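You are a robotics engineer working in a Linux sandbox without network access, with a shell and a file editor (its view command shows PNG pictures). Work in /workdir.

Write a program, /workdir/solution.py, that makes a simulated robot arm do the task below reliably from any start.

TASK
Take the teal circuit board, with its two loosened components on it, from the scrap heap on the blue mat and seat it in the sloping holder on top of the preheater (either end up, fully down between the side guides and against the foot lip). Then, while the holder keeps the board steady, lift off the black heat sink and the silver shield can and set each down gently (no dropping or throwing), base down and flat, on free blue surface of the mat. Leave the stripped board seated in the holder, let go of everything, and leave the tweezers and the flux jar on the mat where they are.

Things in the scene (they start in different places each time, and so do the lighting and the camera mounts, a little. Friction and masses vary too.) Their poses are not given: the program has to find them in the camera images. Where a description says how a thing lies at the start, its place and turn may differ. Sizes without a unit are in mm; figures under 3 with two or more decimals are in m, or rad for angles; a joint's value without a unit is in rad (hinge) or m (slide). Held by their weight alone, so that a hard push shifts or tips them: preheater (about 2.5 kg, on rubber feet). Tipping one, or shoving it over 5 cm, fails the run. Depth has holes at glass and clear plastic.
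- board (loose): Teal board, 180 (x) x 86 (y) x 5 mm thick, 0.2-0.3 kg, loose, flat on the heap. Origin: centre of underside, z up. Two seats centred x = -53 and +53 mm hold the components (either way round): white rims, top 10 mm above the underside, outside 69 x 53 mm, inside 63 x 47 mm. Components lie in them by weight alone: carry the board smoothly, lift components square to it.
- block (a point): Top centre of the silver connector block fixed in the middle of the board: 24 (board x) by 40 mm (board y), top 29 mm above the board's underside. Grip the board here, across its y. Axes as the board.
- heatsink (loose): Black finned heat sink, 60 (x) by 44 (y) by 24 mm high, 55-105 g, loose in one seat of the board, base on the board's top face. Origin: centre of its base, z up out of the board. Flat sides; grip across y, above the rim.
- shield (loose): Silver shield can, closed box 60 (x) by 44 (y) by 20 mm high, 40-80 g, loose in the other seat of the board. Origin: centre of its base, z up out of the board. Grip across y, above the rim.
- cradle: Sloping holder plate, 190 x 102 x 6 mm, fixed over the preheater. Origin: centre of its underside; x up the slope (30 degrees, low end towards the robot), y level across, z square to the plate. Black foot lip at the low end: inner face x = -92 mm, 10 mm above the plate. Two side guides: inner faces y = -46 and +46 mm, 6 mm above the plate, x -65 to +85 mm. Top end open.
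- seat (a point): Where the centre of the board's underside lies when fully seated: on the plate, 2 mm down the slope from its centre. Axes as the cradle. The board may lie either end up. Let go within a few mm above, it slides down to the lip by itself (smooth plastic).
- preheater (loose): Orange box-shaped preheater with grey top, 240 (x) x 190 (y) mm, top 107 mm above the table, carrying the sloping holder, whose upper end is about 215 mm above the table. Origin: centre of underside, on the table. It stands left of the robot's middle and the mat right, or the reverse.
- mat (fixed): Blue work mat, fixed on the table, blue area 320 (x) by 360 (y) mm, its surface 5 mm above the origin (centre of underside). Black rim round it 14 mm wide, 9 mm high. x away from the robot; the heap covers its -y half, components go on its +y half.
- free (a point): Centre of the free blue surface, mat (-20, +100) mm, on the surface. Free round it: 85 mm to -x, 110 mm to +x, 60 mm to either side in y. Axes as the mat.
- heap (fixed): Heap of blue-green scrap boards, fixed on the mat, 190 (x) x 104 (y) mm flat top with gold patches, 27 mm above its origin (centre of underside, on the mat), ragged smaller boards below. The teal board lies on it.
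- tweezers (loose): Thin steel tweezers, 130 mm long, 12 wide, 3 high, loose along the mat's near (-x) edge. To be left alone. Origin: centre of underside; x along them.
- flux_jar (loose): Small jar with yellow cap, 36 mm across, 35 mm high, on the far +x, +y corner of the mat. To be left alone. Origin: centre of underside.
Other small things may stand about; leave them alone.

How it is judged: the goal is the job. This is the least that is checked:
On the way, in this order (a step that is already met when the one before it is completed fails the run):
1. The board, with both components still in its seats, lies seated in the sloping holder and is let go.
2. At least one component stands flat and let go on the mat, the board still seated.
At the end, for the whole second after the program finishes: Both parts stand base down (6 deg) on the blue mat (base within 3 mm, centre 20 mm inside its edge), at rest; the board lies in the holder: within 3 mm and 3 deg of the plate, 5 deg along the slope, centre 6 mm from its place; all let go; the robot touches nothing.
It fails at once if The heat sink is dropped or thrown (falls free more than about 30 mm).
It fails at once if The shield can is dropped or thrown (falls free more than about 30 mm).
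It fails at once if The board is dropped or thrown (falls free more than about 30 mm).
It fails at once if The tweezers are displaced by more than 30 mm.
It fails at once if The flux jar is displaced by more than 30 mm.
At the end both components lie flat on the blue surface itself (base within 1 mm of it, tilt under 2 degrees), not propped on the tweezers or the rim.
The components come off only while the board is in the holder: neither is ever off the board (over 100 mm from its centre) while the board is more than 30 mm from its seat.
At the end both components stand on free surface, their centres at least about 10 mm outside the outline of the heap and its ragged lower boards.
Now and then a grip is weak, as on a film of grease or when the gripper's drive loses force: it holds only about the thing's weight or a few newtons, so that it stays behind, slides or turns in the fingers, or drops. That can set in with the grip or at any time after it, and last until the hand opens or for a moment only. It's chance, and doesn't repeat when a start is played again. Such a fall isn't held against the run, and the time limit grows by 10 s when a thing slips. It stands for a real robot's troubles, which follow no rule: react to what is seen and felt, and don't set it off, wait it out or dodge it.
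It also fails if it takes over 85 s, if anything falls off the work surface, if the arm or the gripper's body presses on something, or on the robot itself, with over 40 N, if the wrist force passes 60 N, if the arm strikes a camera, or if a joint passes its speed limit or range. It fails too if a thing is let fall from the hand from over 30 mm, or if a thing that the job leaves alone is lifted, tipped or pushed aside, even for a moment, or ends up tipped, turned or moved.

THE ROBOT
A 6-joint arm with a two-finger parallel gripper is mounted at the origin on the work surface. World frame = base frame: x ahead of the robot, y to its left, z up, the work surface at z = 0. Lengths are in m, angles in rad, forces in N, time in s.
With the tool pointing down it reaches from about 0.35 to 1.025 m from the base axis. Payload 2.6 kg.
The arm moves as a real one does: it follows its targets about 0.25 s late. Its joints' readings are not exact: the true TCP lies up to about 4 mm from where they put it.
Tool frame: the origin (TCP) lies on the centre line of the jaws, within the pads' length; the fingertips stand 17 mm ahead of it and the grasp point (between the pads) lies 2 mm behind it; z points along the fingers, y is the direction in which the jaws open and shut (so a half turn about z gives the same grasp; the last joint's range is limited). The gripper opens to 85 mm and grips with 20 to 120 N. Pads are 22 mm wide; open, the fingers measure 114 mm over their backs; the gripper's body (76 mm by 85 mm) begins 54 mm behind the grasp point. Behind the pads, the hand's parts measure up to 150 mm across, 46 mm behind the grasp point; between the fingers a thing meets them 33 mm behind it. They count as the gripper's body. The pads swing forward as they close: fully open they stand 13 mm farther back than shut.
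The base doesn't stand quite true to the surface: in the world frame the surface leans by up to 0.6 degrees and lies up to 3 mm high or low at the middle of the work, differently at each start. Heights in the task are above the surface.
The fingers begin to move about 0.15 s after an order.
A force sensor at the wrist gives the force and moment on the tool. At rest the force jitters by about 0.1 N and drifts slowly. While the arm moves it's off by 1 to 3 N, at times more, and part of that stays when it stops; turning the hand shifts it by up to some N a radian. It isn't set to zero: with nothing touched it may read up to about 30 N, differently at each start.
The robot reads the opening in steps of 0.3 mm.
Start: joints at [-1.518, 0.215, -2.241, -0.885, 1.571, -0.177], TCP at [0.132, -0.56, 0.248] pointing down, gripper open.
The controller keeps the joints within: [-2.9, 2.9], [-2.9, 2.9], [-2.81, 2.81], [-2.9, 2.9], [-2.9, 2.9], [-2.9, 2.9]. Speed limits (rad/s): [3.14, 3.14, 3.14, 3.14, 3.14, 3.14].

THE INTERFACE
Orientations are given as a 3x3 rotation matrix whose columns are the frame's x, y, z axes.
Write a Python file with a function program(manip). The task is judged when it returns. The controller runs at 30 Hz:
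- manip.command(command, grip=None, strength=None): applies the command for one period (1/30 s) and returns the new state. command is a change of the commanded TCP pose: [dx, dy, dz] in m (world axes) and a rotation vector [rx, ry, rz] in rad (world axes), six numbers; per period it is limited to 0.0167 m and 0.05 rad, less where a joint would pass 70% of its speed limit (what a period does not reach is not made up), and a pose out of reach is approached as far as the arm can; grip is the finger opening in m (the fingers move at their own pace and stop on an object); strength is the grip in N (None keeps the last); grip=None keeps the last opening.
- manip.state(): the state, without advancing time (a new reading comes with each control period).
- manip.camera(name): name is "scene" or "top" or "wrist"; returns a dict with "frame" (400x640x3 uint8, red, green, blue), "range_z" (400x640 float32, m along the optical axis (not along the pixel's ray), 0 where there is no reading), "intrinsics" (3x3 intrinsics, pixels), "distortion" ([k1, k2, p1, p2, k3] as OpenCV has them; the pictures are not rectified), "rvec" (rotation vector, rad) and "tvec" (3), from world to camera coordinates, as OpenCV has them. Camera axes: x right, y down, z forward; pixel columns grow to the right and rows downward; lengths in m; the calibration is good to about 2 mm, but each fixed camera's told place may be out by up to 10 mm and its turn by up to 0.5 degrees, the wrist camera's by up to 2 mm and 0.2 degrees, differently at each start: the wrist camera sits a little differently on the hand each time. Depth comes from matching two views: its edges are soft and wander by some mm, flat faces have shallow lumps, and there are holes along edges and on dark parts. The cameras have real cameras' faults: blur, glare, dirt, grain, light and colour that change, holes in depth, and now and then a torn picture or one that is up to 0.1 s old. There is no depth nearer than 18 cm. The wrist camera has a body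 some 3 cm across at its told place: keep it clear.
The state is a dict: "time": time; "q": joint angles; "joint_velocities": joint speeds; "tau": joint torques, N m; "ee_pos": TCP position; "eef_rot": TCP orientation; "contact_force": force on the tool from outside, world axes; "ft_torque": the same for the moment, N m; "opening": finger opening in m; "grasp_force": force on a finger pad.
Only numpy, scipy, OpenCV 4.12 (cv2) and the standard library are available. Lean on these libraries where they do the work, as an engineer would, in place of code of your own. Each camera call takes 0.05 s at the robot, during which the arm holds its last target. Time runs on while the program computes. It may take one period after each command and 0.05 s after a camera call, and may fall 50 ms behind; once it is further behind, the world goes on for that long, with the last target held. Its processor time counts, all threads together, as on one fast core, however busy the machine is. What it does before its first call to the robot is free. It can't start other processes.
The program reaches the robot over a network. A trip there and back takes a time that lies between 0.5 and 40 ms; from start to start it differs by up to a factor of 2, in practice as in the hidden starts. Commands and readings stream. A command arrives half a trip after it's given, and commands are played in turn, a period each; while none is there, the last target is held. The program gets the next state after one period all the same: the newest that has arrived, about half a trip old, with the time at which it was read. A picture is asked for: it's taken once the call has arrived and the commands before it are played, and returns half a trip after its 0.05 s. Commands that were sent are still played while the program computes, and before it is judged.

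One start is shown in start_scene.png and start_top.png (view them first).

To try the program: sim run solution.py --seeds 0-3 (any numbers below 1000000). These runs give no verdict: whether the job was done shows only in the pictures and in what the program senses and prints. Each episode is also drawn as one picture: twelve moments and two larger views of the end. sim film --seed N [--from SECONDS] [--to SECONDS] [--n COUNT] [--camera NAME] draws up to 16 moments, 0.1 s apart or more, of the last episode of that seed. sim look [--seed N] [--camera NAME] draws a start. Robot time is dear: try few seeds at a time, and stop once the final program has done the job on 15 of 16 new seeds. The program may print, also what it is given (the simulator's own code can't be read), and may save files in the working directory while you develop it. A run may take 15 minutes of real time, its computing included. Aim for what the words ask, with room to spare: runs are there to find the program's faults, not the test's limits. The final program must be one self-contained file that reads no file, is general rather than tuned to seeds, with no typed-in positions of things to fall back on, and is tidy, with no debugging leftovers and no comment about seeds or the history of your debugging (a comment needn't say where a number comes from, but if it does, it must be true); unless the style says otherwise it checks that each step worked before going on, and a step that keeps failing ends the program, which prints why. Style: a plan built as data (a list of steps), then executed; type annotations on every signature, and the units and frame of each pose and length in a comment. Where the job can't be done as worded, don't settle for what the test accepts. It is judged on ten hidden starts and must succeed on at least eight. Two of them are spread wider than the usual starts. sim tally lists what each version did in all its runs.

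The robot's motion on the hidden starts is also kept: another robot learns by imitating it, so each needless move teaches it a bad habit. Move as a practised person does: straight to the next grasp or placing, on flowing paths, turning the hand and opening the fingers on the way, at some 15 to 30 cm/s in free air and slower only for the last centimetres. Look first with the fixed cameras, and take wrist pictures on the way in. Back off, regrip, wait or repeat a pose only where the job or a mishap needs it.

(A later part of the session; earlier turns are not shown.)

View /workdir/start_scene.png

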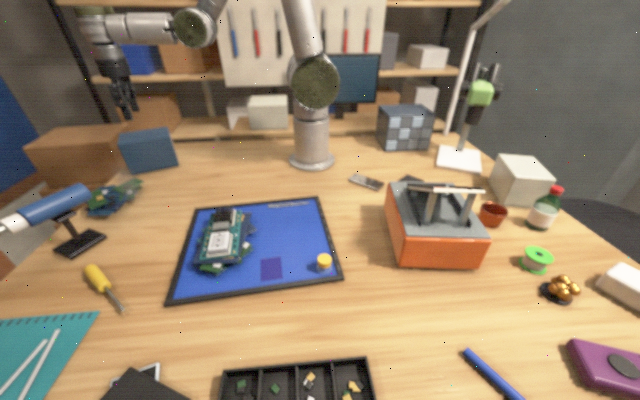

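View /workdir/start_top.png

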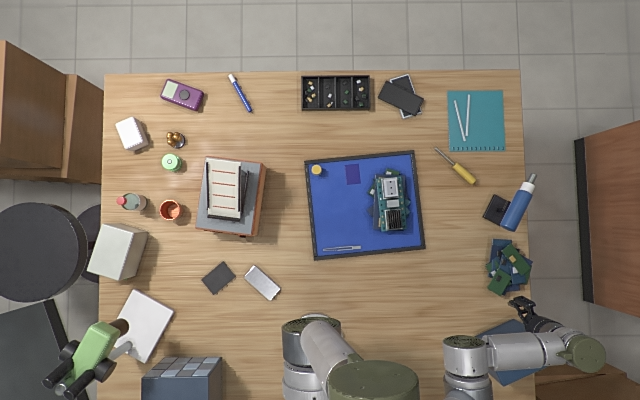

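```bash
cd /workdir && cat -n solution.py | sed -n 1,620p
```

```bash
cd /workdir && cat -n solution.py | sed -n 620,1200p
```

```text
     1	"""Seat a circuit board in a sloping holder, then move its two components to the mat.
     2	
     3	Units are m, rad, N and s, unless a comment says mm (the sizes of things) or degrees.
     4	A pose is a 4x4 matrix, in the world frame unless its comment names another.
     5	Things have z up out of their base.
     6	The hand frame is the tool frame turned over: origin at the TCP, z up the wrist,
     7	x towards the wrist camera, y along the jaws' travel.
     8	
     9	The top camera gives rough poses, the wrist camera refines them on the way in,
    10	and the wrist force ends each setting down. The job itself is the list PLAN at the end.
    11	"""
    12	from __future__ import annotations
    13	
    14	from collections import Counter, deque
    15	from contextlib import suppress
    16	from copy import copy
    17	from dataclasses import dataclass, field
    18	from functools import lru_cache
    19	from itertools import product
    20	from typing import Any, Callable, Iterator, Sequence
    21	
    22	import cv2
    23	import numpy as np
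    24	from numpy.linalg import inv, norm
    25	from scipy.optimize import brentq, least_squares
    26	from scipy.spatial.transform import Rotation
    27	
    28	cv2.setNumThreads(0)
    29	
    30	Array = np.ndarray
    31	Pose = np.ndarray
    32	Box = tuple[float, float, float, float, float, float]
    33	
    34	
    35	class Mishap(Exception):
    36	    """A step did not work; the thing it concerns has to be fetched again."""
    37	
    38	    def __init__(self, reason: str, thing: str | None = None) -> None:
    39	        super().__init__(reason)
    40	        self.thing = thing
    41	
    42	
    43	class WeakGrip(Mishap):
    44	    """The pads lost their force while the thing still rested where it was gripped."""
    45	
    46	
    47	class Hopeless(Mishap):
    48	    """Trying again cannot put this right."""
    49	
    50	
    51	# ---------------------------------------------------------------- geometry
    52	
    53	def pose(x: float = 0, y: float = 0, z: float = 0,
    54	         yaw: float = 0, pitch: float = 0, roll: float = 0) -> Pose:
    55	    """Pose from a shift (m) and turns about z, then y, then x (rad)."""
    56	    result = np.eye(4)
    57	    result[:3, :3] = Rotation.from_euler("ZYX", [yaw, pitch, roll]).as_matrix()
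    58	    result[:3, 3] = x, y, z
    59	    return result
    60	
    61	
    62	def coordinates(frame: Pose) -> Array:
    63	    """The six arguments of pose() that give this pose."""
    64	    return np.r_[frame[:3, 3], Rotation.from_matrix(frame[:3, :3]).as_euler("ZYX")]
    65	
    66	
    67	def transform(frame: Pose, points: Array) -> Array:
    68	    """Points given in `frame` (m), expressed in its parent frame."""
    69	    return points @ frame[:3, :3].T + frame[:3, 3]
    70	
    71	
    72	def shifted(frame: Pose, shift: Array) -> Pose:
    73	    """The pose moved by `shift` (m, parent frame)."""
    74	    result = frame.copy()
    75	    result[:3, 3] += shift
    76	    return result
    77	
    78	
    79	def distance(a: Pose, b: Pose) -> float:
    80	    """Distance between two origins, m."""
    81	    return float(norm(a[:3, 3] - b[:3, 3]))
    82	
    83	
    84	def angle(a: Array, b: Array) -> float:
    85	    """Angle between two unit vectors, rad."""
    86	    return float(np.arccos(np.clip(a @ b, -1, 1)))
    87	
    88	
    89	def agree(a: Pose, b: Pose) -> bool:
    90	    """Whether two measurements are the same to 3 mm and 0.03 rad."""
    91	    return distance(a, b) < 0.003 and norm(coordinates(inv(a) @ b)[3:]) < 0.03
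    92	
    93	
    94	# ---------------------------------------------------------------- shapes of the things
    95	
    96	class Relief:
    97	    """A thing as seen from above: a height and a weight for each mm of its own xy plane.
    98	
    99	    `boxes` are (x0, x1, y0, y1, height, weight), lengths in mm, painted in order.
   100	    Whatever lies lower than `cut` (mm) counts as background, at the height `floor`.
   101	    """
   102	
   103	    def __init__(self, boxes: Sequence[Box], cut: float, blur: float = 1.2) -> None:
   104	        table = np.array(boxes, float)
   105	        self.centre = np.ceil(abs(table[:, :4]).reshape(-1, 2, 2).max((0, 2))) + 4  # map cells
   106	        x, y = np.meshgrid(*(np.arange(-n, n + 1) for n in self.centre))
   107	        height, weight = np.full(x.shape, table[0, 4]), np.zeros(x.shape)
   108	        for x0, x1, y0, y1, top, trust in table:
   109	            cover = (np.clip(np.minimum(x - x0, x1 - x) + 0.5, 0, 1)
   110	                     * np.clip(np.minimum(y - y0, y1 - y) + 0.5, 0, 1))
   111	            height += cover * (top - height)
   112	            weight += cover * (trust - weight)
   113	        height = cv2.GaussianBlur(height, (0, 0), blur)
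   114	        slope_y, slope_x = np.gradient(height)
   115	        self.maps = np.dstack([height / 1000, weight, slope_x, slope_y]).astype(np.float32)
   116	        self.half = self.centre / 1000               # m, half extent in x and y
   117	        self.cut = cut / 1000                        # m
   118	        self.floor = min(cut, table[0, 4]) / 1000    # m
   119	        self.ceiling = table[:, 4].max() / 1000 + 0.004  # m
   120	
   121	    def at(self, xy: Array) -> Array:
   122	        """Height (m), weight and the two slopes at a 2-D array of places (m, own frame)."""
   123	        return cv2.remap(self.maps, (xy * 1000 + self.centre).astype(np.float32), None, cv2.INTER_LINEAR)
   124	
   125	
   126	SLOPE = np.pi / 6                                    # rad, of the holder
   127	PLATE = pose(z=0.165, pitch=-SLOPE)                  # centre of the holder's top face, preheater frame
   128	SEATED = pose(x=-0.002)                              # the seated board, plate frame
   129	SEATS = {"upper": pose(0.053, 0, 0.005),             # a component's base, board frame
   130	         "lower": pose(-0.053, 0, 0.005)}
   131	SPOTS = {"upper": pose(0.022, 0.1),                  # on the free surface, frame of the mat's top face
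   132	         "lower": pose(-0.062, 0.1)}
   133	HEAP_TOP = pose(y=-0.085, z=0.027)                   # middle of the heap's half, frame of the mat's top face
   134	SINK_HEIGHT, SHIELD_HEIGHT = 24, 20                  # mm
   135	
   136	HOLDER = Relief([(-55, 105, -58, 58, -9, 0.5), (-92, 95, -51, 51, 0, 1), (-98, -92, -51, 51, 10, 1),
   137	                 (-65, 85, -51, -46, 6, 1), (-65, 85, 46, 51, 6, 1)], cut=-4)
   138	ROUGH_PREHEATER = Relief([(-140, 140, -115, 115, 60, 0.5), (-120, 120, -95, 95, 107, 1)]
   139	                         + [(x - 3, x + 3, -51, 51, 165 + x * np.tan(SLOPE), 1) for x in range(-80, 81, 5)],
   140	                         cut=60, blur=3)
   141	ROUGH_BOARD = Relief([(-125, 125, -85, 85, -22, 0.3), (-110, 110, -70, 70, -12, 0.2),
   142	                      (-95, 95, -52, 52, 2, 1), (-83, 83, -22, 22, 24, 1)], cut=-30, blur=4)
   143	# The mat is matched by colour: its "heights" are +1 for blue and -1 for anything else.
   144	ROUGH_MAT = Relief([(-195, 195, -215, 215, -1000, 1), (-160, 160, -180, 180, 1000, 1),
   145	                    (-130, 130, -150, -20, 1000, 0.1)], cut=-1000, blur=3)
   146	
   147	
   148	@lru_cache
   149	def board_relief(upper: int, lower: int) -> Relief:
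   150	    """The board with components of these heights (mm, 0 for none) in its +x and -x seats."""
   151	    boxes = [(-89, 89, -41, 41, 5, 1), (-12, 12, -20, 20, 29, 1)]
   152	    for x, height in ((53, upper), (-53, lower)):
   153	        boxes += [(x - 34.5, x + 34.5, -26.5, 26.5, 10, 1), (x - 31.5, x + 31.5, -23.5, 23.5, 5, 1),
   154	                  (x - 30, x + 30, -22, 22, 5 + height, 1)]
   155	        if height == SINK_HEIGHT:
   156	            boxes.append((x - 28, x + 28, -20, 20, 5 + height, 0.1))  # depth among fins is poor
   157	    return Relief(boxes, cut=-5)
   158	
   159	
   160	@lru_cache
   161	def part_relief(length: int, width: int, height: int) -> Relief:
   162	    """A component on its own, with these sizes (mm) in its x, y and z."""
   163	    x, y = length / 2, width / 2
   164	    return Relief([(-x - 6, x + 6, -y - 6, y + 6, height - 12, 0.5), (-x, x, -y, y, height, 1)], cut=height - 6)
   165	
   166	
   167	# ---------------------------------------------------------------- seeing
   168	
   169	@lru_cache
   170	def pixel_rays(intrinsics: tuple[float, ...], distortion: tuple[float, ...], rows: int, columns: int) -> Array:
   171	    """Each pixel's ray at unit depth, camera frame."""
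   172	    grid = np.dstack(np.meshgrid(np.arange(columns), np.arange(rows))).astype(float)
   173	    xy = cv2.undistortPoints(grid.reshape(-1, 1, 2), np.reshape(intrinsics, (3, 3)), np.array(distortion))
   174	    return np.dstack([xy.reshape(rows, columns, 2), np.ones((rows, columns))]).astype(np.float32)
   175	
   176	
   177	class View:
   178	    """One picture with its calibration."""
   179	
   180	    def __init__(self, picture: dict[str, Array]) -> None:
   181	        self.rgb, self.depth = picture["frame"], picture["range_z"]
   182	        self.intrinsics, self.distortion = picture["intrinsics"], picture["distortion"]
   183	        self.rays = pixel_rays(tuple(self.intrinsics.ravel()), tuple(self.distortion), *self.depth.shape)
   184	        self.world = pose(*picture["tvec"])          # the world, camera frame
   185	        self.world[:3, :3] = cv2.Rodrigues(picture["rvec"])[0]
   186	
   187	    def pixels(self, frame: Pose, points: Array) -> Array:
   188	        """Column and row of points (m, in `frame`); those far out of view stay far out."""
   189	        seen = transform(self.world @ frame, points)
   190	        xy = seen[..., :2] / np.maximum(seen[..., 2:], 1e-3)
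   191	        r2 = np.minimum((xy ** 2).sum(-1, keepdims=True), 2.5)
   192	        k1, k2, _, _, k3 = self.distortion
   193	        return xy * (1 + r2 * (k1 + r2 * (k2 + r2 * k3))) * np.diag(self.intrinsics)[:2] + self.intrinsics[:2, 2]
   194	
   195	    def points(self, frame: Pose, half: Sequence[float], cut: float = -np.inf) -> tuple[Array, Array]:
   196	        """Measured points (m, in `frame`) within +-half (m) in x and y, and their colours.
   197	
   198	        A ray that ends below z = cut (m) is cut off there: it shows where nothing is.
   199	        """
   200	        corners = np.array(list(product((-half[0], 0, half[0]), (-half[1], 0, half[1]), (-0.03, 0.06))))
   201	        pixels = np.clip(self.pixels(frame, corners), 0, self.depth.shape[::-1]).astype(int)
   202	        (left, top), (right, bottom) = pixels.min(0), pixels.max(0)
   203	        stride = 2 if (self.world @ frame)[2, 3] < 0.32 else 1  # from near by, every other pixel is plenty
   204	        window = np.s_[top:bottom:stride, left:right:stride]
   205	        valid = self.depth[window] > 0
   206	        camera = inv(self.world @ frame).astype(np.float32)
   207	        points = transform(camera, self.rays[window][valid] * self.depth[window][valid][:, None])
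   208	        eye, low = camera[:3, 3], points[:, 2] < cut
   209	        points[low] = eye + (points[low] - eye) * ((cut - 1e-5 - eye[2]) / (points[low, 2:] - eye[2]))
   210	        inside = (abs(points[:, 0]) < half[0]) & (abs(points[:, 1]) < half[1])
   211	        return points[inside], self.rgb[window][valid][inside]
   212	
   213	    def without_fins(self) -> View:
   214	        """This view with narrow gaps in depth closed, so that the heat sink has a flat top."""
   215	        result = copy(self)
   216	        closed = cv2.morphologyEx(np.where(self.depth > 0, self.depth, np.float32(9)), cv2.MORPH_OPEN,
   217	                                  np.ones((9, 9), np.uint8))
   218	        result.depth = np.where(closed < 9, closed, np.float32(0))
   219	        return result
   220	
   221	
   222	def cells(points: Array, half: Array, cell: float) -> tuple[Array, Array]:
   223	    """Flat index of each point in a grid of 2 * half + 1 cells of `cell` m, and which points are in it."""
   224	    index = np.rint(points[:, :2] / cell).astype(int)
   225	    inside = (abs(index[:, 0]) <= half[0]) & (abs(index[:, 1]) <= half[1])
   226	    return ((index[:, 1] + half[1]) * (2 * half[0] + 1) + index[:, 0] + half[0])[inside], inside
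   227	
   228	
   229	def fit_plane(points: Array, bands: Sequence[float]) -> Pose:
   230	    """The nearly level plane that most points lie on, in their frame; `bands` (m) narrow in on it."""
   231	    design = np.c_[points[:, :2], np.ones(len(points))]
   232	    plane = np.array([0, 0, np.median(points[:, 2])])
   233	    for band in bands:
   234	        near = abs(design @ plane - points[:, 2]) < band
   235	        plane = np.linalg.lstsq(design[near], points[near, 2], rcond=None)[0]
   236	    return pose(z=plane[2], pitch=-np.arctan(plane[0]), roll=np.arctan(plane[1]))
   237	
   238	
   239	def search(points: Array, relief: Relief, reach: Sequence[float], turn: int,
   240	           cell: float, tolerance: float) -> tuple[Pose, float]:
   241	    """Best place of a relief within +-reach (m) and +-turn (degrees), in the points' frame.
   242	
   243	    Also gives the score: 1 if all of it is seen and fits, 0 if it is off by `tolerance` (m).
   244	    """
   245	    turns = [pose(yaw=yaw) for yaw in np.radians(np.arange(-turn, turn + 1, 3))]
   246	    size = np.ceil(np.max([abs(t[:2, :2]) @ relief.half for t in turns], 0) / cell).astype(int)
   247	    half = size + np.ceil(np.array(reach) / cell).astype(int)
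   248	    index, inside = cells(points, half, cell)
   249	    heights = np.where(points[:, 2] > relief.cut, np.minimum(points[:, 2], relief.ceiling), relief.floor)
   250	    shape = 2 * half[::-1] + 1
   251	    count = np.bincount(index, minlength=shape.prod()).reshape(shape)
   252	    mean = np.bincount(index, heights[inside] / tolerance, shape.prod()).reshape(shape) / np.maximum(count, 1)
   253	    # Correlating these channels sums the squared differences over the cells that have a reading.
   254	    image = np.dstack([mean ** 2, mean, count > 0]).astype(np.float32)
   255	    grid = np.dstack(np.meshgrid(*(np.arange(-n, n + 1) * cell for n in size)))
   256	    found = []
   257	    for turned in turns:
   258	        model = relief.at(grid @ turned[:2, :2])
   259	        height, weight = model[..., 0] / tolerance, model[..., 1] / model[..., 1].sum()
   260	        template = np.dstack([weight, -2 * weight * height, weight * (height ** 2 - 1)]).astype(np.float32)
   261	        cost, _, corner, _ = cv2.minMaxLoc(cv2.matchTemplate(image, template, cv2.TM_CCORR))
   262	        found.append((pose(*(corner + size - half) * cell) @ turned, -cost))
   263	    return max(found, key=lambda entry: entry[1])
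   264	
   265	
   266	def align(points: Array, relief: Relief, bands: Sequence[float]) -> tuple[Pose, float]:
   267	    """Robust six-axis fit of a relief, in the points' frame, and the share of them within 3 mm of it."""
< truncated lines 268-372 >
...------------------------------------------------------- the arm
   373	
   374	PERIOD = 1 / 30                                      # s
   375	START = (0.132, -0.56, 0.248)                        # m, the commanded TCP at the start, pointing down
   376	TURN_OVER = pose(roll=np.pi)                         # the tool, hand frame
   377	SHOULDER, UPPER_ARM, FOREARM = 0.3252, 0.4438, 0.374  # m, link lengths
   378	WRIST_SIDE, WRIST_LINK, WRIST_TO_TCP = 0.1016, 0.2344, 0.221  # m
   379	SENSOR = 0.155                                       # m, the force sensor above the TCP
   380	JOINT_RANGE = np.array([2.85, 2.85, 2.775, 2.84, 2.85, 2.85])  # rad, short of the controller's limits
   381	LAST_LINK = np.array([[0, 0, 1], [1, 0, 0], [0, 1, 0]])  # the last link's axes, hand frame
   382	CRUISE, CREEP = 0.28, 0.008                          # m/s, in free air and when feeling for a surface
   383	LIFT_OFF = 0.045                                     # m/s, while a thing leaves its support
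   384	ACCELERATION = 0.7                                   # m/s^2
   385	BUMP_FORCE, TOUCH_FORCE = 25.0, 2.5                  # N
   386	
   387	
   388	def joints(hand: Pose) -> tuple[Array, float]:
   389	    """Joint angles for a hand pose, and how far (m) the forearm's end stands out from the base axis."""
   390	    wrist = hand[:3, 3] + WRIST_TO_TCP * hand[:3, 2]
   391	    radius = max(np.hypot(*wrist[:2]), WRIST_SIDE)
   392	    base = np.arctan2(wrist[1], wrist[0]) - np.arcsin(WRIST_SIDE / radius)
   393	    tilt, swing, spin = Rotation.from_matrix(pose(yaw=-base)[:3, :3] @ hand[:3, :3] @ LAST_LINK).as_euler("YZY")
   394	    out = np.sqrt(radius ** 2 - WRIST_SIDE ** 2) - WRIST_LINK * np.sin(tilt)
   395	    up = wrist[2] - SHOULDER - WRIST_LINK * np.cos(tilt)
   396	    fold = np.arccos(np.clip((out ** 2 + up ** 2 - UPPER_ARM ** 2 - FOREARM ** 2) / (2 * UPPER_ARM * FOREARM), -1, 1))
   397	    lift = np.arctan2(out, up) - np.arctan2(FOREARM * np.sin(fold), UPPER_ARM + FOREARM * np.cos(fold))
   398	    return np.array([base, lift, -fold, tilt - lift - fold, swing, -spin]), out
   399	
   400	
   401	def room(hand: Pose) -> float:
   402	    """Positive if the arm takes this pose without folding onto its joint limits or its base."""
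   403	    angles, out = joints(hand)
   404	    return min((JOINT_RANGE - abs(angles))[1:4].min(), 3 * (out - 0.14))
   405	
   406	
   407	def with_room(hand: Pose) -> Pose:
   408	    """The pose, moved outward and upward, parallel to the holder's slope, until the arm has room."""
   409	    if room(hand) >= 0:
   410	        return hand
   411	    away = np.r_[np.cos(SLOPE) * hand[:2, 3] / norm(hand[:2, 3]), np.sin(SLOPE)]
   412	    return shifted(hand, away * brentq(lambda d: room(shifted(hand, away * d)), 0, 0.45, xtol=1e-4))
   413	
   414	
   415	def to_polar(hand: Pose) -> Array:
   416	    """Radius, bearing and height about the base axis (m, rad, m), then yaw, pitch and roll (rad)."""
   417	    x, y, *rest = coordinates(hand)
   418	    return np.array([np.hypot(x, y), np.arctan2(y, x), *rest])
   419	
   420	
   421	def from_polar(polar: Array) -> Pose:
   422	    """The inverse of to_polar()."""
   423	    return pose(polar[0] * np.cos(polar[1]), polar[0] * np.sin(polar[1]), *polar[2:])
   424	
   425	
   426	def smooth_path(corners: Sequence[Pose], leave_speed: float, arrive_speed: float) -> Array:
   427	    """Polar targets, one per period, on a curve that rounds the corners; the speeds (m/s) hold at its ends."""
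   428	    corner = np.array([to_polar(c) for c in corners])
   429	    metric = np.array([1, corner[:, 0].mean(), 1, 0.22, 0.22, 0.22])  # m for a unit of each coordinate
   430	    legs = norm(np.diff(corner, axis=0) * metric, axis=1) + 1e-9
   431	    u = np.linspace(0, 1, 30)[:, None]
   432	    pieces = [corner[:1]]
   433	    for i in range(1, len(corner) - 1):
   434	        enter = corner[i] + (corner[i - 1] - corner[i]) * min(0.5, 1.5 * legs[i] / legs[i - 1])
   435	        leave = corner[i] + (corner[i + 1] - corner[i]) * min(0.5, 1.5 * legs[i - 1] / legs[i])
   436	        pieces.append((1 - u) ** 2 * enter + 2 * u * (1 - u) * corner[i] + u ** 2 * leave)
   437	    curve = np.vstack(pieces + [corner[-1:]])
   438	    arc = np.r_[0, np.cumsum(norm(np.diff(curve, axis=0) * metric, axis=1))]
   439	    s = np.linspace(0, arc[-1], 400)                 # m along the curve
   440	    speed = np.full(len(s), CRUISE)
   441	    for travelled, slow in ((s, leave_speed), (s[::-1], arrive_speed)):
   442	        speed = np.minimum(speed, np.sqrt(CREEP ** 2 + 2 * ACCELERATION * travelled))
   443	        speed = np.minimum(speed, np.sqrt(slow ** 2 + 2 * ACCELERATION * np.maximum(travelled - 0.012, 0)))
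   444	    time = np.r_[0, np.cumsum(2 * s[1] / (speed[1:] + speed[:-1]))]
   445	    reached = np.interp(np.arange(1, time[-1] // PERIOD + 2) * PERIOD, time, s)
   446	    return np.column_stack([np.interp(reached, arc, values) for values in curve.T])
   447	
   448	
   449	class Arm:
   450	    """Follows a path one period at a time, watching the grip and the wrist force."""
   451	
   452	    def __init__(self, manip: Any) -> None:
   453	        self.manip = manip
   454	        self.state = manip.state()
   455	        self.target = pose(*START, yaw=coordinates(self.hand)[3])  # the commanded hand pose
   456	        self.opening: float | None = None            # m, ordered
   457	        self.strength: float | None = None           # N, ordered
   458	        self.held_width = 0.0                        # m between the pads; 0 with nothing held
   459	        self.gripped_at = self.target                # the hand pose at the latest grip
   460	        self.among_things = False                    # the fingers are down round something: leave upward
   461	        self.unloaded = self.state["contact_force"]  # N, what the sensor reads in free air
   462	        self.wrenches: deque[Array] = deque(maxlen=14)  # the latest forces (N) and moments (N m)
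   463	        self.path: deque[Array] = deque()            # polar targets still to be commanded
   464	        self.end = to_polar(self.target)             # the last of them
   465	        self.correction, self.applied = np.zeros(6), np.zeros(6)  # polar offsets to them: wanted, and so far
   466	
   467	    @property
   468	    def hand(self) -> Pose:
   469	        """The measured hand pose."""
   470	        tool = np.eye(4)
   471	        tool[:3, :3], tool[:3, 3] = self.state["eef_rot"], self.state["ee_pos"]
   472	        return tool @ TURN_OVER
   473	
   474	    @property
   475	    def moving(self) -> bool:
   476	        """Whether some of the path is still to be commanded."""
   477	        return len(self.path) > 0 or abs(self.correction - self.applied).max() > 3e-4
   478	
   479	    def look(self, camera: str = "wrist") -> View:
   480	        """Take a picture."""
   481	        return View(self.manip.camera(camera))
   482	
   483	    def halt(self, hand: Pose) -> None:
   484	        """Drop the path and make for this pose."""
   485	        self.path.clear()
   486	        self.end = to_polar(hand)
   487	        self.correction, self.applied = np.zeros(6), np.zeros(6)
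   488	
   489	    def start(self, corners: Sequence[Pose], leave_speed: float = CRUISE, arrive_speed: float = CRUISE) -> None:
   490	        """Set off round these corners to the last one."""
   491	        corners = [with_room(c) for c in corners[:-1] if distance(c, self.target) > 0.001] + [with_room(corners[-1])]
   492	        self.halt(corners[-1])
   493	        self.path.extend(smooth_path([self.target, *corners], leave_speed, arrive_speed))
   494	        self.among_things = False
   495	
   496	    def redirect(self, goal: Pose) -> None:
   497	        """Bend the rest of the path towards a corrected goal."""
   498	        self.correction = to_polar(goal) - self.end
   499	
   500	    def step(self) -> None:
   501	        """Command one period, in a step that the controller will not cut short."""
   502	        self.applied += 0.25 * (self.correction - self.applied)
   503	        wanted = with_room(from_polar((self.path.popleft() if self.path else self.end) + self.applied))
   504	        shift = wanted[:3, 3] - self.target[:3, 3]
   505	        turn = Rotation.from_matrix(wanted[:3, :3] @ self.target[:3, :3].T).as_rotvec()
   506	        swing = abs(joints(wanted)[0] - joints(self.target)[0]).max()
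   507	        share = 1 / max(1, norm(shift) / 0.016, norm(turn) / 0.048, swing / 0.058)
   508	        self.target = shifted(self.target, share * shift)
   509	        self.target[:3, :3] = Rotation.from_rotvec(share * turn).as_matrix() @ self.target[:3, :3]
   510	        self.state = self.manip.command(share * np.r_[shift, turn], self.opening, self.strength)
   511	        self.wrenches.append(np.r_[self.state["contact_force"], self.state["ft_torque"]])
   512	
   513	    @property
   514	    def holding(self) -> bool:
   515	        """Whether the thing that was gripped is still between the pads."""
   516	        return self.held_width > 0 and self.state["opening"] > self.held_width - 0.005
   517	
   518	    def watch_grip(self) -> None:
   519	        """Raise a Mishap if the thing is gone, or if the grip gives way before it has left its support."""
   520	        if not self.held_width:
   521	            return
   522	        if not self.holding:
   523	            raise Mishap("it slipped out of the fingers")
   524	        if self.state["grasp_force"] < 0.7 * self.strength and distance(self.hand, self.gripped_at) < 0.002:
   525	            raise WeakGrip("the grip gives way")
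   526	
   527	    def run(self, until: Callable[[], bool], patience: float = 1.5) -> bool:
   528	        """Go on until the condition holds (True), or for `patience` s past the path's end (False)."""
   529	        while not until():
   530	            patience -= 0 if self.moving else PERIOD
   531	            if patience < 0:
   532	                return False
   533	            self.step()
   534	            self.watch_grip()
   535	            force = self.state["contact_force"] - self.unloaded
   536	            if norm(force) > BUMP_FORCE and force @ (self.target - self.hand)[:3, 3] < -0.003 * norm(force):
   537	                self.halt(shifted(self.hand, 0.004 * force / norm(force)))
   538	                self.wait(0.3)
   539	                raise Mishap("the hand ran into something")
   540	        return True
   541	
   542	    def wait(self, seconds: float) -> None:
   543	        """Let the arm catch up for this long."""
   544	        for _ in range(round(seconds / PERIOD)):
   545	            self.step()
   546	
   547	    def come_within(self, goal: Pose, radius: float) -> bool:
   548	        """Go on until the hand is within `radius` (m) of the goal."""
   549	        return self.run(lambda: distance(self.hand, goal) < radius)
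   550	
   551	    def go(self, corners: Sequence[Pose]) -> None:
   552	        """Move round these corners and come to rest at the last one."""
   553	        self.start(corners)
   554	        self.run(lambda: not self.moving and distance(self.hand, self.target) < 0.003)
   555	
   556	    def feel_down(self, goal: Pose, up: Array) -> tuple[float, Array]:
   557	        """Finish the path, then creep against `up` until the held thing touches, at most 4 mm past the goal.
   558	
   559	        Gives the height above the goal (m) and the change in force and moment (N, N m, world axes).
   560	        """
   561	        def height() -> float:
   562	            return float((self.hand - goal)[:3, 3] @ up)
   563	
   564	        def change() -> Array:
   565	            return self.wrenches[-1] - np.median(list(self.wrenches)[:-4], axis=0)
   566	
   567	        self.run(lambda: not self.path or distance(self.hand, goal) < 0.035)
   568	        self.among_things = True
   569	        while height() > -0.004:
   570	            if not self.path:
   571	                creep = to_polar(shifted(self.target, -CREEP * PERIOD * up)) - to_polar(self.target)
   572	                self.end = self.end + creep
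   573	            self.step()
   574	            self.watch_grip()
   575	            if change()[:3] @ up > TOUCH_FORCE:
   576	                before, touched = self.wrenches[-1] - change(), height()
   577	                self.halt(shifted(self.target, ((self.hand - self.target)[:3, 3] @ up + 0.002) * up))
   578	                if abs(touched) > 0.0025:
   579	                    self.wait(0.15)                  # a real contact stays, a jolt of the sensor passes
   580	                felt = self.wrenches[-1] - before
   581	                if felt[:3] @ up > TOUCH_FORCE * max(1, touched / 0.012):  # the higher up, the surer it must be
   582	                    return touched, felt
   583	            elif (self.target - goal)[:3, 3] @ up < -0.012:
   584	                break
   585	        self.halt(self.hand)
   586	        return height(), np.zeros(6)
   587	
   588	    def grip(self, width: float, strength: float) -> None:
   589	        """Close on a thing `width` m wide with `strength` N."""
   590	        self.opening, self.strength, self.among_things = 0.0, strength, True
   591	        self.run(lambda: self.state["opening"] < width + 0.002, patience=1)
   592	        self.wait(0.1)
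   593	        if not width - 0.006 < self.state["opening"] < width + 0.003:
   594	            raise Mishap("the fingers did not close on it")
   595	        self.held_width, self.gripped_at = self.state["opening"], self.hand
   596	
   597	    def release(self, opening: float) -> None:
   598	        """Open to `opening` m, returning once the pads are clear of what they held."""
   599	        clear = min(self.state["opening"] + 0.004, opening - 0.001)
   600	        self.opening, self.held_width = opening, 0.0
   601	        for _ in range(30):
   602	            if self.state["opening"] > clear:
   603	                break
   604	            self.step()
   605	
   606	
   607	# ---------------------------------------------------------------- what is known
   608	
   609	@dataclass
   610	class Thing:
   611	    """The board, or one of the two components."""
   612	    name: str
   613	    length: int                                      # mm, in its x
   614	    width: int                                       # mm, in its y, across which it is gripped
   615	    tip_height: float                                # m, of the fingertips above its base
   616	    strength: float                                  # N
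   617	    height: int = 29                                 # mm
   618	    pose: Pose = field(default_factory=lambda: np.eye(4))  # where it was last known to lie
   619	    grasp: Pose = field(default_factory=lambda: np.eye(4))  # the hand when it holds it, thing frame
   620	    on_board: bool = False                           # a component that lies in its seat
```

```text
   620	    on_board: bool = False                           # a component that lies in its seat
   621	    lost: bool = False                               # it has to be looked for
   622	    done: bool = False                               # it has been seen where it belongs
   623	
   624	    @property
   625	    def passing(self) -> float:
   626	        """The opening (m) at which the jaws pass it."""
   627	        return self.width / 1000 + 0.02
   628	
   629	    def contains(self, points: Array, margin: float) -> Array:
   630	        """Which points (m, world) lie within `margin` m of its box."""
   631	        local = transform(inv(self.pose), points) - (0, 0, self.height / 2000)
   632	        return (abs(local) < np.array([self.length, self.width, self.height]) / 2000 + margin).all(1)
   633	
   634	
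   635	class Job:
   636	    """The arm and all that has been measured."""
   637	
   638	    def __init__(self, manip: Any) -> None:
   639	        self.arm = Arm(manip)
   640	        self.board = Thing("board", 24, 40, tip_height=0.0095, strength=55)  # the sizes of its block
   641	        self.parts = {seat: Thing(seat, 60, 44, tip_height=0.0075, strength=35, on_board=True) for seat in SEATS}
   642	        self.things = {"board": self.board, **self.parts}
   643	        self.mat, self.holder = pose(), pose()       # centres of their top faces
   644	        self.holder_sightings: list[Array] = []      # the holder's coordinates in each wrist view, world
   645	        self.scenery = np.empty((0, 3))              # m, world: points on everything as it stood at the start
   646	        self.registered = False                      # the top camera's poses are tied to the wrist camera's
   647	        self.off_centre = 0.0                        # m, hand y at which the wrist camera sees a centred thing
   648	
   649	    def register(self, shift: Array) -> None:
   650	        """Move the top camera's findings by the error (m) that the first wrist view shows in them."""
   651	        if not self.registered:
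   652	            self.mat, self.holder = shifted(self.mat, shift), shifted(self.holder, shift)
   653	            self.scenery = self.scenery + shift
   654	            self.registered = True
   655	
   656	    def board_shape(self) -> Relief:
   657	        """The board with the components that it still carries."""
   658	        return board_relief(*(part.height * part.on_board for part in self.parts.values()))
   659	
   660	    def set_board(self, board: Pose) -> None:
   661	        """Note the board's pose and with it those of the components on it."""
   662	        self.board.pose = board
   663	        for seat, part in self.parts.items():
   664	            if part.on_board:
   665	                part.pose = board @ SEATS[seat]
   666	
   667	    def destination(self, thing: Thing) -> Pose:
   668	        """Where a thing belongs."""
   669	        return self.holder @ SEATED if thing is self.board else self.mat @ SPOTS[thing.name]
   670	
   671	    def hand_at(self, thing: Thing, place: Pose, lift: float = 0) -> Pose:
   672	        """The hand's pose with the thing `lift` m above `place`."""
   673	        return place @ pose(z=lift) @ thing.grasp
   674	
   675	
   676	# ---------------------------------------------------------------- choosing grasps and routes
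   677	
   678	TIP = 0.0148                                         # m, fingertips below the TCP when closed on these things
   679	CLEAR_HEIGHT = 0.29                                  # m, world z at which the hand passes over the holder
   680	
   681	
   682	def leaning_grasp(thing: Thing, lean: float) -> Pose:
   683	    """The hand (thing frame), leaning by `lean` rad about the jaws' axis, its lowest pad corner at tip height."""
   684	    return pose(-0.008 * np.sin(lean), 0, thing.tip_height + 0.011 * abs(np.sin(lean)), pitch=lean) @ pose(z=TIP)
   685	
   686	
   687	def hand_is_clear(hand: Pose, opening: float, obstacles: Array) -> bool:
   688	    """Whether the hand, opened to `opening` m, keeps clear of the obstacle points (m, world)."""
   689	    x, y, z = transform(inv(hand), obstacles).T      # m, hand frame
   690	    fingers = (abs(x) < 0.013) & (abs(y) < opening / 2 + 0.016) & (z > -TIP) & (z < 0.03)
   691	    knuckles = (abs(x) < 0.023) & (abs(y) < 0.075) & (z > 0.025) & (z < 0.07)
   692	    body = (abs(x) < 0.045) & (abs(y) < 0.05) & (z > 0.048)
   693	    camera = (abs(x - 0.067) < 0.025) & (abs(y - 0.018) < 0.025) & (z > 0.1)
   694	    return np.count_nonzero(fingers | knuckles | body | camera) < 8
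   695	
   696	
   697	def turn_frame(job: Job, thing: Thing) -> None:
   698	    """Describe the thing anew, its frame turned to the next pair of sides that can be gripped."""
   699	    if thing is job.board:
   700	        upper, lower = job.parts.values()
   701	        upper.height, lower.height = lower.height, upper.height
   702	        job.set_board(thing.pose @ pose(yaw=np.pi))
   703	    else:
   704	        thing.pose = thing.pose @ pose(yaw=np.pi / 2)
   705	        thing.length, thing.width = thing.width, thing.length
   706	
   707	
   708	def choose_grasp(job: Job, thing: Thing, obstacles: Array) -> None:
   709	    """Take the squarest grasp that suits taking and placing and avoids the obstacle points (m, world)."""
   710	    options = []
   711	    for turns in range(1 if thing.on_board else 2 if thing is job.board else 4):
   712	        spin = abs(joints(thing.pose)[0][5])         # rad, of the last joint
   713	        for lean in np.radians([*range(0, 46, 3), -10, -20, -30]):
   714	            grasp = pose(y=job.off_centre) @ leaning_grasp(thing, lean)
   715	            taking, placing = ([place @ pose(z=lift) @ grasp for lift in (0, 0.03)]  # m
   716	                               for place in (thing.pose, job.destination(thing)))
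   717	            if (spin < 2 and all(room(hand) > 0.015 for hand in taking + placing)
   718	                    and all(hand_is_clear(hand, thing.passing, obstacles) for hand in taking)):
   719	                options.append((abs(lean) + 0.2 * spin + 0.02 * thing.width, turns, grasp))
   720	                break
   721	        if not thing.on_board:
   722	            turn_frame(job, thing)
   723	    if not options:
   724	        raise Hopeless("the hand cannot get at it")
   725	    _, turns, thing.grasp = min(options, key=lambda option: option[0])
   726	    for _ in range(turns):
   727	        turn_frame(job, thing)
   728	
   729	
   730	def untilted(hand: Pose) -> Pose:
   731	    """The hand pose, raised and tilted back towards the vertical as far as the arm needs for room there."""
   732	    for share in np.linspace(1, 0, 11):
   733	        eased = pose(z=0.07 * (1 - share)) @ pose(*coordinates(hand) * (1, 1, 1, 1, share, share))
   734	        if room(eased) > 0.05:
   735	            break
   736	    return eased
   737	
   738	
   739	def route(job: Job, leave: Pose, arrive: Pose, berth: float = 0.125) -> list[Pose]:
   740	    """Corners from one hand pose to another, entering and leaving the holder `berth` m to its side."""
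   741	    ends = [inv(job.holder) @ leave, inv(job.holder) @ arrive]  # plate frame
   742	    sides = [0 if abs(end[1, 3]) < 0.1 else np.sign(end[1, 3]) for end in ends]
   743	    above = [side == 0 and end[2, 3] > 0.03 and abs(end[0, 3]) < 0.12 for side, end in zip(sides, ends)]
   744	    between = []
   745	    if sides[0] * sides[1] < 0:                      # the holder is in the way: pass over it
   746	        for share, side in ((0.35, sides[0]), (0.65, sides[1])):
   747	            x, y, _ = transform(job.holder, np.array([-0.02, 0.08 * side, 0]))
   748	            between.append(pose(x, y, CLEAR_HEIGHT, *((1 - share) * to_polar(leave) + share * to_polar(arrive))[3:]))
   749	    elif distance(leave, arrive) > 0.08:
   750	        for i, hand in enumerate((leave, arrive)):
   751	            if above[i] and sides[1 - i]:
   752	                aside = sides[1 - i] * min(berth, abs(ends[1 - i][1, 3])) - ends[i][1, 3]
   753	                between.append(untilted(shifted(hand, aside * job.holder[:3, 1])))
   754	            elif sides[i] == 0 and not above[i]:     # before or behind the holder: go up first
   755	                between.append(shifted(hand, np.array([0, 0, max(0, CLEAR_HEIGHT - hand[2, 3])])))
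   756	    return [leave, *between, arrive]
   757	
   758	
   759	# ---------------------------------------------------------------- measuring and judging
   760	
   761	def tell_components_apart(job: Job, view: View) -> None:
   762	    """The darker of the two components on the board is the heat sink."""
   763	    def brightness(part: Thing) -> float:
   764	        colours = view.points(part.pose, (0.022, 0.015))[1]
   765	        return float(colours.mean()) if len(colours) else 0.0  # black fins may give no depth at all
   766	
   767	    sink, shield = sorted(job.parts.values(), key=brightness)
   768	    sink.height, shield.height = SINK_HEIGHT, SHIELD_HEIGHT
   769	
   770	
   771	def sight(job: Job, thing: Thing, view: View) -> bool:
   772	    """Update a thing's pose from a wrist view, if that shows it near where it was last known to lie."""
   773	    if thing is job.board or thing.on_board:
   774	        reach, turn = (0.012, 6) if job.registered else (0.03, 9)
   775	        found = locate(view, job.board.pose, job.board_shape(), reach, turn)
   776	        if found is not None:
   777	            job.register((found - job.board.pose)[:3, 3])
   778	            job.set_board(found)
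   779	    else:
   780	        found = locate(view.without_fins() if thing.height == SINK_HEIGHT else view,
   781	                       thing.pose, part_relief(thing.length, thing.width, thing.height))
   782	        if found is not None:
   783	            thing.pose = found
   784	    return found is not None
   785	
   786	
   787	def sight_holder(job: Job, view: View) -> None:
   788	    """Update the holder's pose to the median of the wrist views that have shown it."""
   789	    found = locate(view, job.holder, HOLDER, *(() if job.holder_sightings else (0.027, 9)))
   790	    if found is not None:
   791	        job.holder_sightings.append(coordinates(found))
   792	        job.holder = pose(*np.median(job.holder_sightings[-3:], axis=0))
   793	
   794	
   795	class Hold:
   796	    """Keeps the board's grasp true to what the wrist camera sees; made just after gripping, at rest."""
   797	
   798	    def __init__(self, job: Job) -> None:
   799	        self.job = job
   800	        self.mount = job.arm.look().world @ job.arm.hand  # the hand, wrist camera frame
   801	        self.gripped = job.board.grasp               # the hand, board frame, since it last moved there
   802	        self.offsets: list[Array] = []               # coordinates of the board as seen, from where that puts it
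   803	
   804	    def measure(self, view: View) -> bool:
   805	        """Correct the grasp from one more view; True if the board has slid or turned in the fingers."""
   806	        board, hand = self.job.board, inv(view.world) @ self.mount
   807	        held = locate_held_board(view, hand @ inv(board.grasp))
   808	        if held is None:
   809	            return False
   810	        offset = coordinates(self.gripped @ inv(hand) @ held)
   811	        risen, pitched = offset[2] - 0.055 * offset[4], offset[4]  # m, where the outline is seen, and rad
   812	        slipped = not -0.003 < risen < 0.005 or abs(pitched) > 0.045
   813	        if slipped:
   814	            self.gripped, self.offsets, offset = inv(held) @ hand, [], np.zeros(6)
   815	        self.offsets.append(offset * (1, 1, 0, 1, 0, 0))  # small changes in height and tilt are only noise
   816	        board.grasp = inv(pose(*np.median(self.offsets, axis=0))) @ self.gripped
   817	        self.job.off_centre = board.grasp[1, 3]
   818	        return slipped
   819	
   820	
   821	def lies_flat(found: Pose, place: Pose, tilt: float, gap: float) -> bool:
   822	    """Whether a pose lies in the xy plane of `place`, to `tilt` rad and `gap` m."""
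   823	    return angle(found[:3, 2], place[:3, 2]) < tilt and abs((inv(place) @ found)[2, 3]) < gap
   824	
   825	
   826	def in_place(job: Job, thing: Thing) -> bool:
   827	    """Whether the thing was last seen lying flat where it belongs."""
   828	    place = job.destination(thing)
   829	    offset = abs(inv(place) @ thing.pose)
   830	    if thing is job.board:
   831	        return lies_flat(thing.pose, place, 0.04, 0.003) and offset[:2, 3].max() < 0.0045 and offset[1, 0] < 0.06
   832	    return lies_flat(thing.pose, place, 0.09, 0.005) and (offset[:2, 3] < (0.015, 0.025)).all()
   833	
   834	
   835	# ---------------------------------------------------------------- finding a thing that has fallen
   836	
   837	def strangers(job: Job, thing: Thing, points: Array) -> list[Array]:
   838	    """Groups of points (m, world) that stand above the scenery and are no other known thing, largest first."""
   839	    half, cell = np.array([210, 160]), 0.005
   840	    shape = 2 * half[::-1] + 1
   841	    index, inside = cells(job.scenery, half, cell)
   842	    ground = np.zeros(shape.prod(), np.float32)
   843	    np.maximum.at(ground, index, job.scenery[inside, 2])
   844	    ground = cv2.dilate(ground.reshape(shape), np.ones((5, 5), np.uint8)).ravel()
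   845	    if thing is not job.board:
   846	        points = points[~job.board.contains(points, 0.004)]
   847	        points = points[~(abs(transform(inv(job.board.pose), points)) < (0.1, 0.055, 0.013)).all(1)]
   848	        for part in job.parts.values():
   849	            if part is not thing:
   850	                points = points[~part.contains(points, 0.005)]
   851	    index, inside = cells(points, half, cell)
   852	    new = points[inside, 2] > ground[index] + 0.006
   853	    points, index = points[inside][new], index[new]
   854	    occupied = np.bincount(index, minlength=shape.prod()).reshape(shape) > 1
   855	    occupied = cv2.morphologyEx(occupied.astype(np.uint8), cv2.MORPH_CLOSE, np.ones((3, 3), np.uint8))
   856	    _, labels, stats, _ = cv2.connectedComponentsWithStats(occupied)
   857	    areas = stats[1:, cv2.CC_STAT_AREA]
   858	    return [points[labels.ravel()[index] == label + 1] for label in np.argsort(-areas)[:4] if areas[label] > 25]
   859	
   860	
   861	def top_face(points: Array) -> Pose:
   862	    """Centre of the largest upward face of a group of points (m, world), x along the group's length."""
   863	    points = points[::1 + len(points) // 1500]
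   864	    triples = points[np.random.default_rng(0).integers(len(points), size=(150, 3))]
   865	    normals = np.cross(triples[:, 1] - triples[:, 0], triples[:, 2] - triples[:, 0])
   866	    normals /= np.copysign(norm(normals, axis=1) + 1e-12, normals[:, 2])[:, None]
   867	    support = (abs(points @ normals.T - (triples[:, 0] * normals).sum(1)) < 0.002).sum(0) * (normals[:, 2] > 0.6)
< truncated lines 249-278 >
...0.15)]
   898	    if distance(job.arm.hand, over) < 0.11:
   899	        yield over
   900	    for place in places:
   901	        yield with_room(pose(*place[:2, 3], CLEAR_HEIGHT, yaw=coordinates(job.holder)[3]))
   902	
   903	
   904	def find_again(job: Job, thing: Thing) -> Array:
   905	    """Look for a thing that is not where it was thought to be; gives the points (m, world) that stand round it."""
   906	    arm = job.arm
   907	    thing.on_board = False
   908	    for lookout in lookouts(job, thing):
   909	        arm.go(route(job, arm.target @ pose(z=0.06 if arm.among_things else 0), lookout))
   910	        view, below = arm.look(), pose(*lookout[:2, 3])
   911	        points = transform(below, view.points(below, (0.35, 0.45))[0])
   912	        if (sight(job, thing, view)
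   913	                or any(recognise(job, thing, view, group) for group in strangers(job, thing, points))):
   914	            break
   915	    else:
   916	        raise Hopeless("it cannot be found lying on its base")
   917	    thing.lost = False
   918	    if thing is job.board:
   919	        if any(part.on_board and seat_is_empty(view, part.pose) for part in job.parts.values()):
   920	            raise Hopeless("a component has fallen out of its seat")
   921	        own = abs(transform(inv(thing.pose), points))[:, :2] < (0.1, 0.055)
   922	        points = points[~own.all(1)]
   923	    else:
   924	        own_seat = job.board.pose @ SEATS[thing.name]
   925	        if lies_flat(thing.pose, own_seat, 0.07, 0.003) and distance(thing.pose, own_seat) < 0.005:
   926	            thing.on_board, thing.pose = True, own_seat
   927	            return np.empty((0, 3))
   928	        if angle(thing.pose[:3, 2], job.mat[:3, 2]) < 0.06:
   929	            thing.pose = pose(*coordinates(thing.pose)[:4])
   930	        points = points[~thing.contains(points, 0.005)]
   931	    tall = job.scenery[job.scenery[:, 2] > thing.pose[2, 3] + 0.04]
   932	    points = np.vstack([points, tall])
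   933	    return points[norm(points - thing.pose[:3, 3], axis=1) < 0.25]
   934	
   935	
   936	# ---------------------------------------------------------------- the steps
   937	
   938	def survey(job: Job, board: Thing) -> None:
   939	    """Find the mat, the board and the holder roughly, in the top camera's picture."""
   940	    view = job.arm.look("top")
   941	    ahead = pose(x=0.55)                             # the middle of the arm's reach
   942	    points = view.points(ahead, (0.3, 0.5))[0]
   943	    table = ahead @ fit_plane(points[abs(points[:, 2]) < 0.035][::7], (0.015, 0.008, 0.005, 0.004))
   944	    points, colours = view.points(table, (0.45, 0.7))
   945	    blue = np.clip((colours[:, 2].astype(np.float32) - colours[:, 0] - 20) / 20, -0.99, 1)
   946	    mat, mat_score = search(np.c_[points[:, :2], blue], ROUGH_MAT, (0.22, 0.42), 30, 0.008, 1)
   947	    preheater, preheater_score = search(points, ROUGH_PREHEATER, (0.22, 0.45), 30, 0.008, 0.04)
   948	    job.mat = table @ mat @ pose(z=0.005)
   949	    job.holder = table @ preheater @ PLATE
   950	    heap = job.mat @ HEAP_TOP
   951	    on_heap, board_score = search(view.points(heap, (0.23, 0.23))[0], ROUGH_BOARD, (0.08, 0.08), 45, 0.005, 0.015)
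   952	    if min(mat_score, preheater_score, board_score) < 0.4:
   953	        raise Mishap("the top camera does not show the mat, the board and the preheater")
   954	    job.set_board(heap @ on_heap)
   955	    tell_components_apart(job, view)
   956	    points = transform(inv(board.pose) @ table, points)
   957	    points[(abs(points[:, 0]) < 0.105) & (abs(points[:, 1]) < 0.055), 2] = 0
   958	    job.scenery = transform(board.pose, points)
   959	
   960	
   961	def set_off(job: Job, thing: Thing) -> None:
   962	    """Start towards a thing; the following steps look and correct on the way."""
   963	    arm = job.arm
   964	    if not thing.lost and arm.among_things and distance(arm.hand, job.hand_at(thing, thing.pose)) < 0.006:
   965	        return                                       # the fingers are still round it
   966	    astray = thing.lost
   967	    choose_grasp(job, thing, find_again(job, thing) if astray else np.empty((0, 3)))
   968	    over = job.hand_at(thing, thing.pose, 0.08 if job.registered else 0.15)
   969	    corners = route(job, arm.target @ pose(z=0.075 if arm.among_things else 0), over)
   970	    if astray and thing is not job.board and not thing.on_board:
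   971	        arm.go(corners)                              # it may have tumbled, which shows only from close by
   972	        view, corners = arm.look(), []
   973	        if sight(job, thing, view) and not has_dark_marks(view, thing.pose @ pose(z=thing.height / 1000)):
   974	            raise Hopeless("it lies upside down")
   975	    thing.done = astray and in_place(job, thing)
   976	    if not thing.done:
   977	        arm.start([*corners, job.hand_at(thing, thing.pose)], arrive_speed=0.06)
   978	
   979	
   980	def home_in(job: Job, thing: Thing) -> None:
   981	    """Go on to the thing, correcting the path, once two measurements of its pose agree."""
   982	    arm = job.arm
   983	    if arm.among_things:
   984	        return
   985	    seen = [thing.pose] if job.registered else []
   986	    for radius in (0.115, 0.105, 0.1) if seen else (0.2, 0.125, 0.11, 0.1):
   987	        arm.come_within(job.hand_at(thing, thing.pose), radius)
   988	        view = arm.look()
   989	        if sight(job, thing, view):
   990	            arm.redirect(job.hand_at(thing, thing.pose))
   991	            if any(agree(thing.pose, earlier) for earlier in seen):
   992	                break
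   993	            seen.append(thing.pose)
   994	    else:
   995	        raise Mishap("the wrist camera does not show it clearly")
   996	    if thing.on_board and seat_is_empty(view, thing.pose):
   997	        raise Mishap("it is not in its seat")
   998	    arm.opening = thing.passing
   999	    if not arm.come_within(job.hand_at(thing, thing.pose), 0.002):
  1000	        raise Mishap("the hand did not arrive")
  1001	
  1002	
  1003	def grip(job: Job, thing: Thing) -> None:
  1004	    """Close the fingers on the thing and note how it sits in them."""
  1005	    job.arm.grip(thing.width / 1000, thing.strength)
  1006	    short = (inv(thing.pose) @ job.arm.hand - thing.grasp)[:3, 3]
  1007	    thing.grasp = shifted(thing.grasp, short * (1, 0, 1))  # across y the jaws centre it
  1008	
  1009	
  1010	def seat(job: Job, board: Thing) -> None:
  1011	    """Carry the board to the holder, measuring both on the way, lower it between the guides and let go."""
  1012	    arm = job.arm
  1013	    aim = np.array([0.004, 0.0])                     # m, plate x and y from the seated place
  1014	
  1015	    def goal(lift: float = 0) -> Pose:
  1016	        return job.hand_at(board, job.destination(board) @ pose(*aim), lift)
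  1017	
  1018	    def over() -> Pose:
  1019	        return shifted(goal(0.085), 0.015 * job.holder[:3, 0])  # coming from up the slope clears the lip
  1020	
  1021	    def aside() -> float:
  1022	        return (inv(job.holder) @ arm.hand)[1, 3]
  1023	
  1024	    hold = Hold(job)
  1025	    arm.start([*route(job, job.hand_at(board, board.pose, 0.05), over(), berth=0.17), goal(0.006)], LIFT_OFF, 0.05)
  1026	    for offset in (0.18, 0.15, 0.12):                # m, to the side, where the board does not hide the holder
  1027	        arm.run(lambda: abs(aside()) < offset)
  1028	        view = arm.look()
  1029	        sight_holder(job, view)
  1030	        hold.measure(view)
  1031	        arm.redirect(goal(0.006))
  1032	    if not job.holder_sightings:
  1033	        beside = untilted(shifted(goal(0.12), np.copysign(0.16, aside()) * job.holder[:3, 1]))
  1034	        arm.go([shifted(arm.target, np.array([0, 0, max(0, beside[2, 3] - arm.target[2, 3])])), beside])
  1035	        sight_holder(job, arm.look())
  1036	        if not job.holder_sightings:
  1037	            raise Mishap("the wrist camera does not show the holder")
  1038	        arm.start([over(), goal(0.006)], arrive_speed=0.05)
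  1039	    arm.come_within(goal(), 0.055)
  1040	    hold.measure(arm.look())
  1041	    arm.redirect(goal(0.006))
  1042	    for _ in range(4):
  1043	        if room(goal(0.015)) < 0:
  1044	            raise Mishap("the arm cannot reach the holder with the board held so")
  1045	        up = job.holder[:3, 2]
  1046	        height, felt = arm.feel_down(goal(), up)
  1047	        if height < 0.0045:
  1048	            break
  1049	        # It has moved in the fingers, or rests on the lip or a guide; the moment tells which guide.
  1050	        force, moment = felt.reshape(2, 3) @ job.holder[:3, :3]
  1051	        sensor = transform(inv(job.holder) @ arm.hand, np.array([0, 0, SENSOR]))
  1052	        side = np.sign(moment[0] + np.cross(sensor, force)[0])
  1053	        if not hold.measure(arm.look()) or height > 0.008:
  1054	            aim += (0.004, 0) if height > 0.008 else (0, -0.003 * side)
  1055	        arm.start([shifted(arm.target, 0.012 * up), goal(0.018), goal(0.006)], 0.03, 0.03)
  1056	        arm.run(lambda: not arm.moving)
  1057	    else:
  1058	        raise Mishap("it does not go down into the holder")
  1059	    arm.release(job.parts["upper"].passing)
  1060	    job.set_board(job.destination(board))
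  1061	
  1062	
  1063	def set_down(job: Job, part: Thing) -> None:
  1064	    """Lift a component square to where it lies, carry it to the mat and let go when it touches."""
  1065	    arm = job.arm
  1066	
  1067	    def goal(lift: float = 0) -> Pose:
  1068	        return job.hand_at(part, job.destination(part), lift)
  1069	
  1070	    arm.start([*route(job, job.hand_at(part, part.pose, 0.055), goal(0.09)), goal(0.003)], LIFT_OFF, 0.04)
  1071	    arm.run(lambda: distance(arm.hand, arm.gripped_at) > 0.005)
  1072	    from_board, part.on_board = part.on_board, False
  1073	    if from_board and not any(other.on_board for other in job.parts.values()):
  1074	        arm.run(lambda: distance(arm.hand, arm.gripped_at) > 0.095)
  1075	        board = locate(arm.look(), job.board.pose, job.board_shape())  # a partial view, good for height and tilt
  1076	        if board is not None:
  1077	            job.board.done = lies_flat(board, job.destination(job.board), 0.045, 0.003)
  1078	    arm.come_within(goal(), 0.13)
  1079	    heights = arm.look().points(job.destination(part), (0.08, 0.055))[0][:, 2]
  1080	    heights = heights[abs(heights) < 0.01]
  1081	    if len(heights) > 200:
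  1082	        job.mat = job.mat @ pose(z=np.median(heights))
  1083	        arm.redirect(goal(0.003))
  1084	    arm.feel_down(goal(), job.mat[:3, 2])
  1085	    arm.release(part.passing)
  1086	    part.pose = job.destination(part)
  1087	
  1088	
  1089	def confirm(job: Job, thing: Thing) -> None:
  1090	    """Look back at the thing just let go, as the hand leaves it."""
  1091	    arm = job.arm
  1092	    let_go_at = job.hand_at(thing, thing.pose)
  1093	    if not arm.moving and arm.among_things:
  1094	        arm.start([arm.target @ pose(z=0.11)])
  1095	    arm.run(lambda: distance(arm.hand, let_go_at) > 0.055)
  1096	    for _ in range(3):
  1097	        if sight(job, thing, arm.look()) and in_place(job, thing):
  1098	            thing.done = True
  1099	            return
  1100	    raise Mishap("it does not lie flat where it belongs")
  1101	
  1102	
  1103	def inspect(job: Job, _: Thing | None) -> None:
  1104	    """Come to rest clear of everything and make sure that nothing has been disturbed."""
  1105	    job.arm.run(lambda: not job.arm.moving)
  1106	    for thing in job.things.values():
  1107	        if not thing.done:
  1108	            raise Mishap("it has been disturbed", thing.name)
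  1109	
  1110	
  1111	# ---------------------------------------------------------------- the plan
  1112	
  1113	@dataclass(frozen=True)
  1114	class Step:
  1115	    """An action and the name of the thing it concerns."""
  1116	    action: Callable[[Job, Any], None]
  1117	    thing: str | None = None
  1118	
  1119	
  1120	PLAN = [
  1121	    Step(survey, "board"),
  1122	    Step(set_off, "board"),
  1123	    Step(home_in, "board"), Step(grip, "board"), Step(seat, "board"),
  1124	    Step(set_off, "upper"), Step(confirm, "board"),
  1125	    Step(home_in, "upper"), Step(grip, "upper"), Step(set_down, "upper"),
  1126	    Step(set_off, "lower"), Step(confirm, "upper"),
  1127	    Step(home_in, "lower"), Step(grip, "lower"), Step(set_down, "lower"),
  1128	    Step(confirm, "lower"),
  1129	    Step(inspect),
  1130	]
  1131	ATTEMPTS = 6                                         # for each thing
  1132	
  1133	
  1134	def recover(job: Job, thing: Thing, mishap: Mishap) -> None:
  1135	    """After a mishap, stop and empty the hand, putting a thing still held back where it came from."""
  1136	    arm = job.arm
  1137	    thing.lost, thing.done = True, False
  1138	    arm.halt(arm.target)
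  1139	    if isinstance(mishap, WeakGrip):
  1140	        arm.halt(arm.gripped_at)
  1141	        rise = 0.0
  1142	        for _ in range(6):
  1143	            arm.step()
  1144	            rise = max(rise, distance(arm.hand, arm.gripped_at))
  1145	        arm.among_things, thing.lost = True, rise > 0.0045  # any lower, it is still within its rim
  1146	    elif arm.holding:
  1147	        back = [job.hand_at(thing, thing.pose, lift) for lift in (0.06, 0.005, 0)]
  1148	        arm.start([*route(job, shifted(arm.target, np.array([0, 0, 0.05])), back[0]), back[1]], arrive_speed=0.04)
  1149	        with suppress(Mishap):                       # if it falls after all, it is looked for like any other
  1150	            arm.feel_down(back[2], thing.pose[:3, 2])
  1151	    arm.release(thing.passing)
  1152	
  1153	
  1154	def program(manip: Any) -> None:
  1155	    """Execute PLAN, going back to fetch a thing again when a step on it fails."""
  1156	    job = Job(manip)
  1157	    failures: Counter[str] = Counter()
  1158	    index = 0
  1159	    while index < len(PLAN):
  1160	        step = PLAN[index]
  1161	        thing = job.things.get(step.thing)
  1162	        try:
  1163	            if thing is None or not thing.done:
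  1164	                step.action(job, thing)
  1165	            index += 1
  1166	        except Mishap as mishap:
  1167	            name = mishap.thing or step.thing
  1168	            failures[name] += 1
  1169	            print(f"{job.arm.state['time']:.1f} s, {step.action.__name__} ({name}): {mishap}")
  1170	            if isinstance(mishap, Hopeless) or failures[name] == ATTEMPTS:
  1171	                print("Stopping: the job is not done.")
  1172	                return
  1173	            if step.action is not survey:
  1174	                recover(job, job.things[name], mishap)
  1175	                index = PLAN.index(Step(set_off, name))
  1176	    print("The board is seated and both components stand on the mat.")
```

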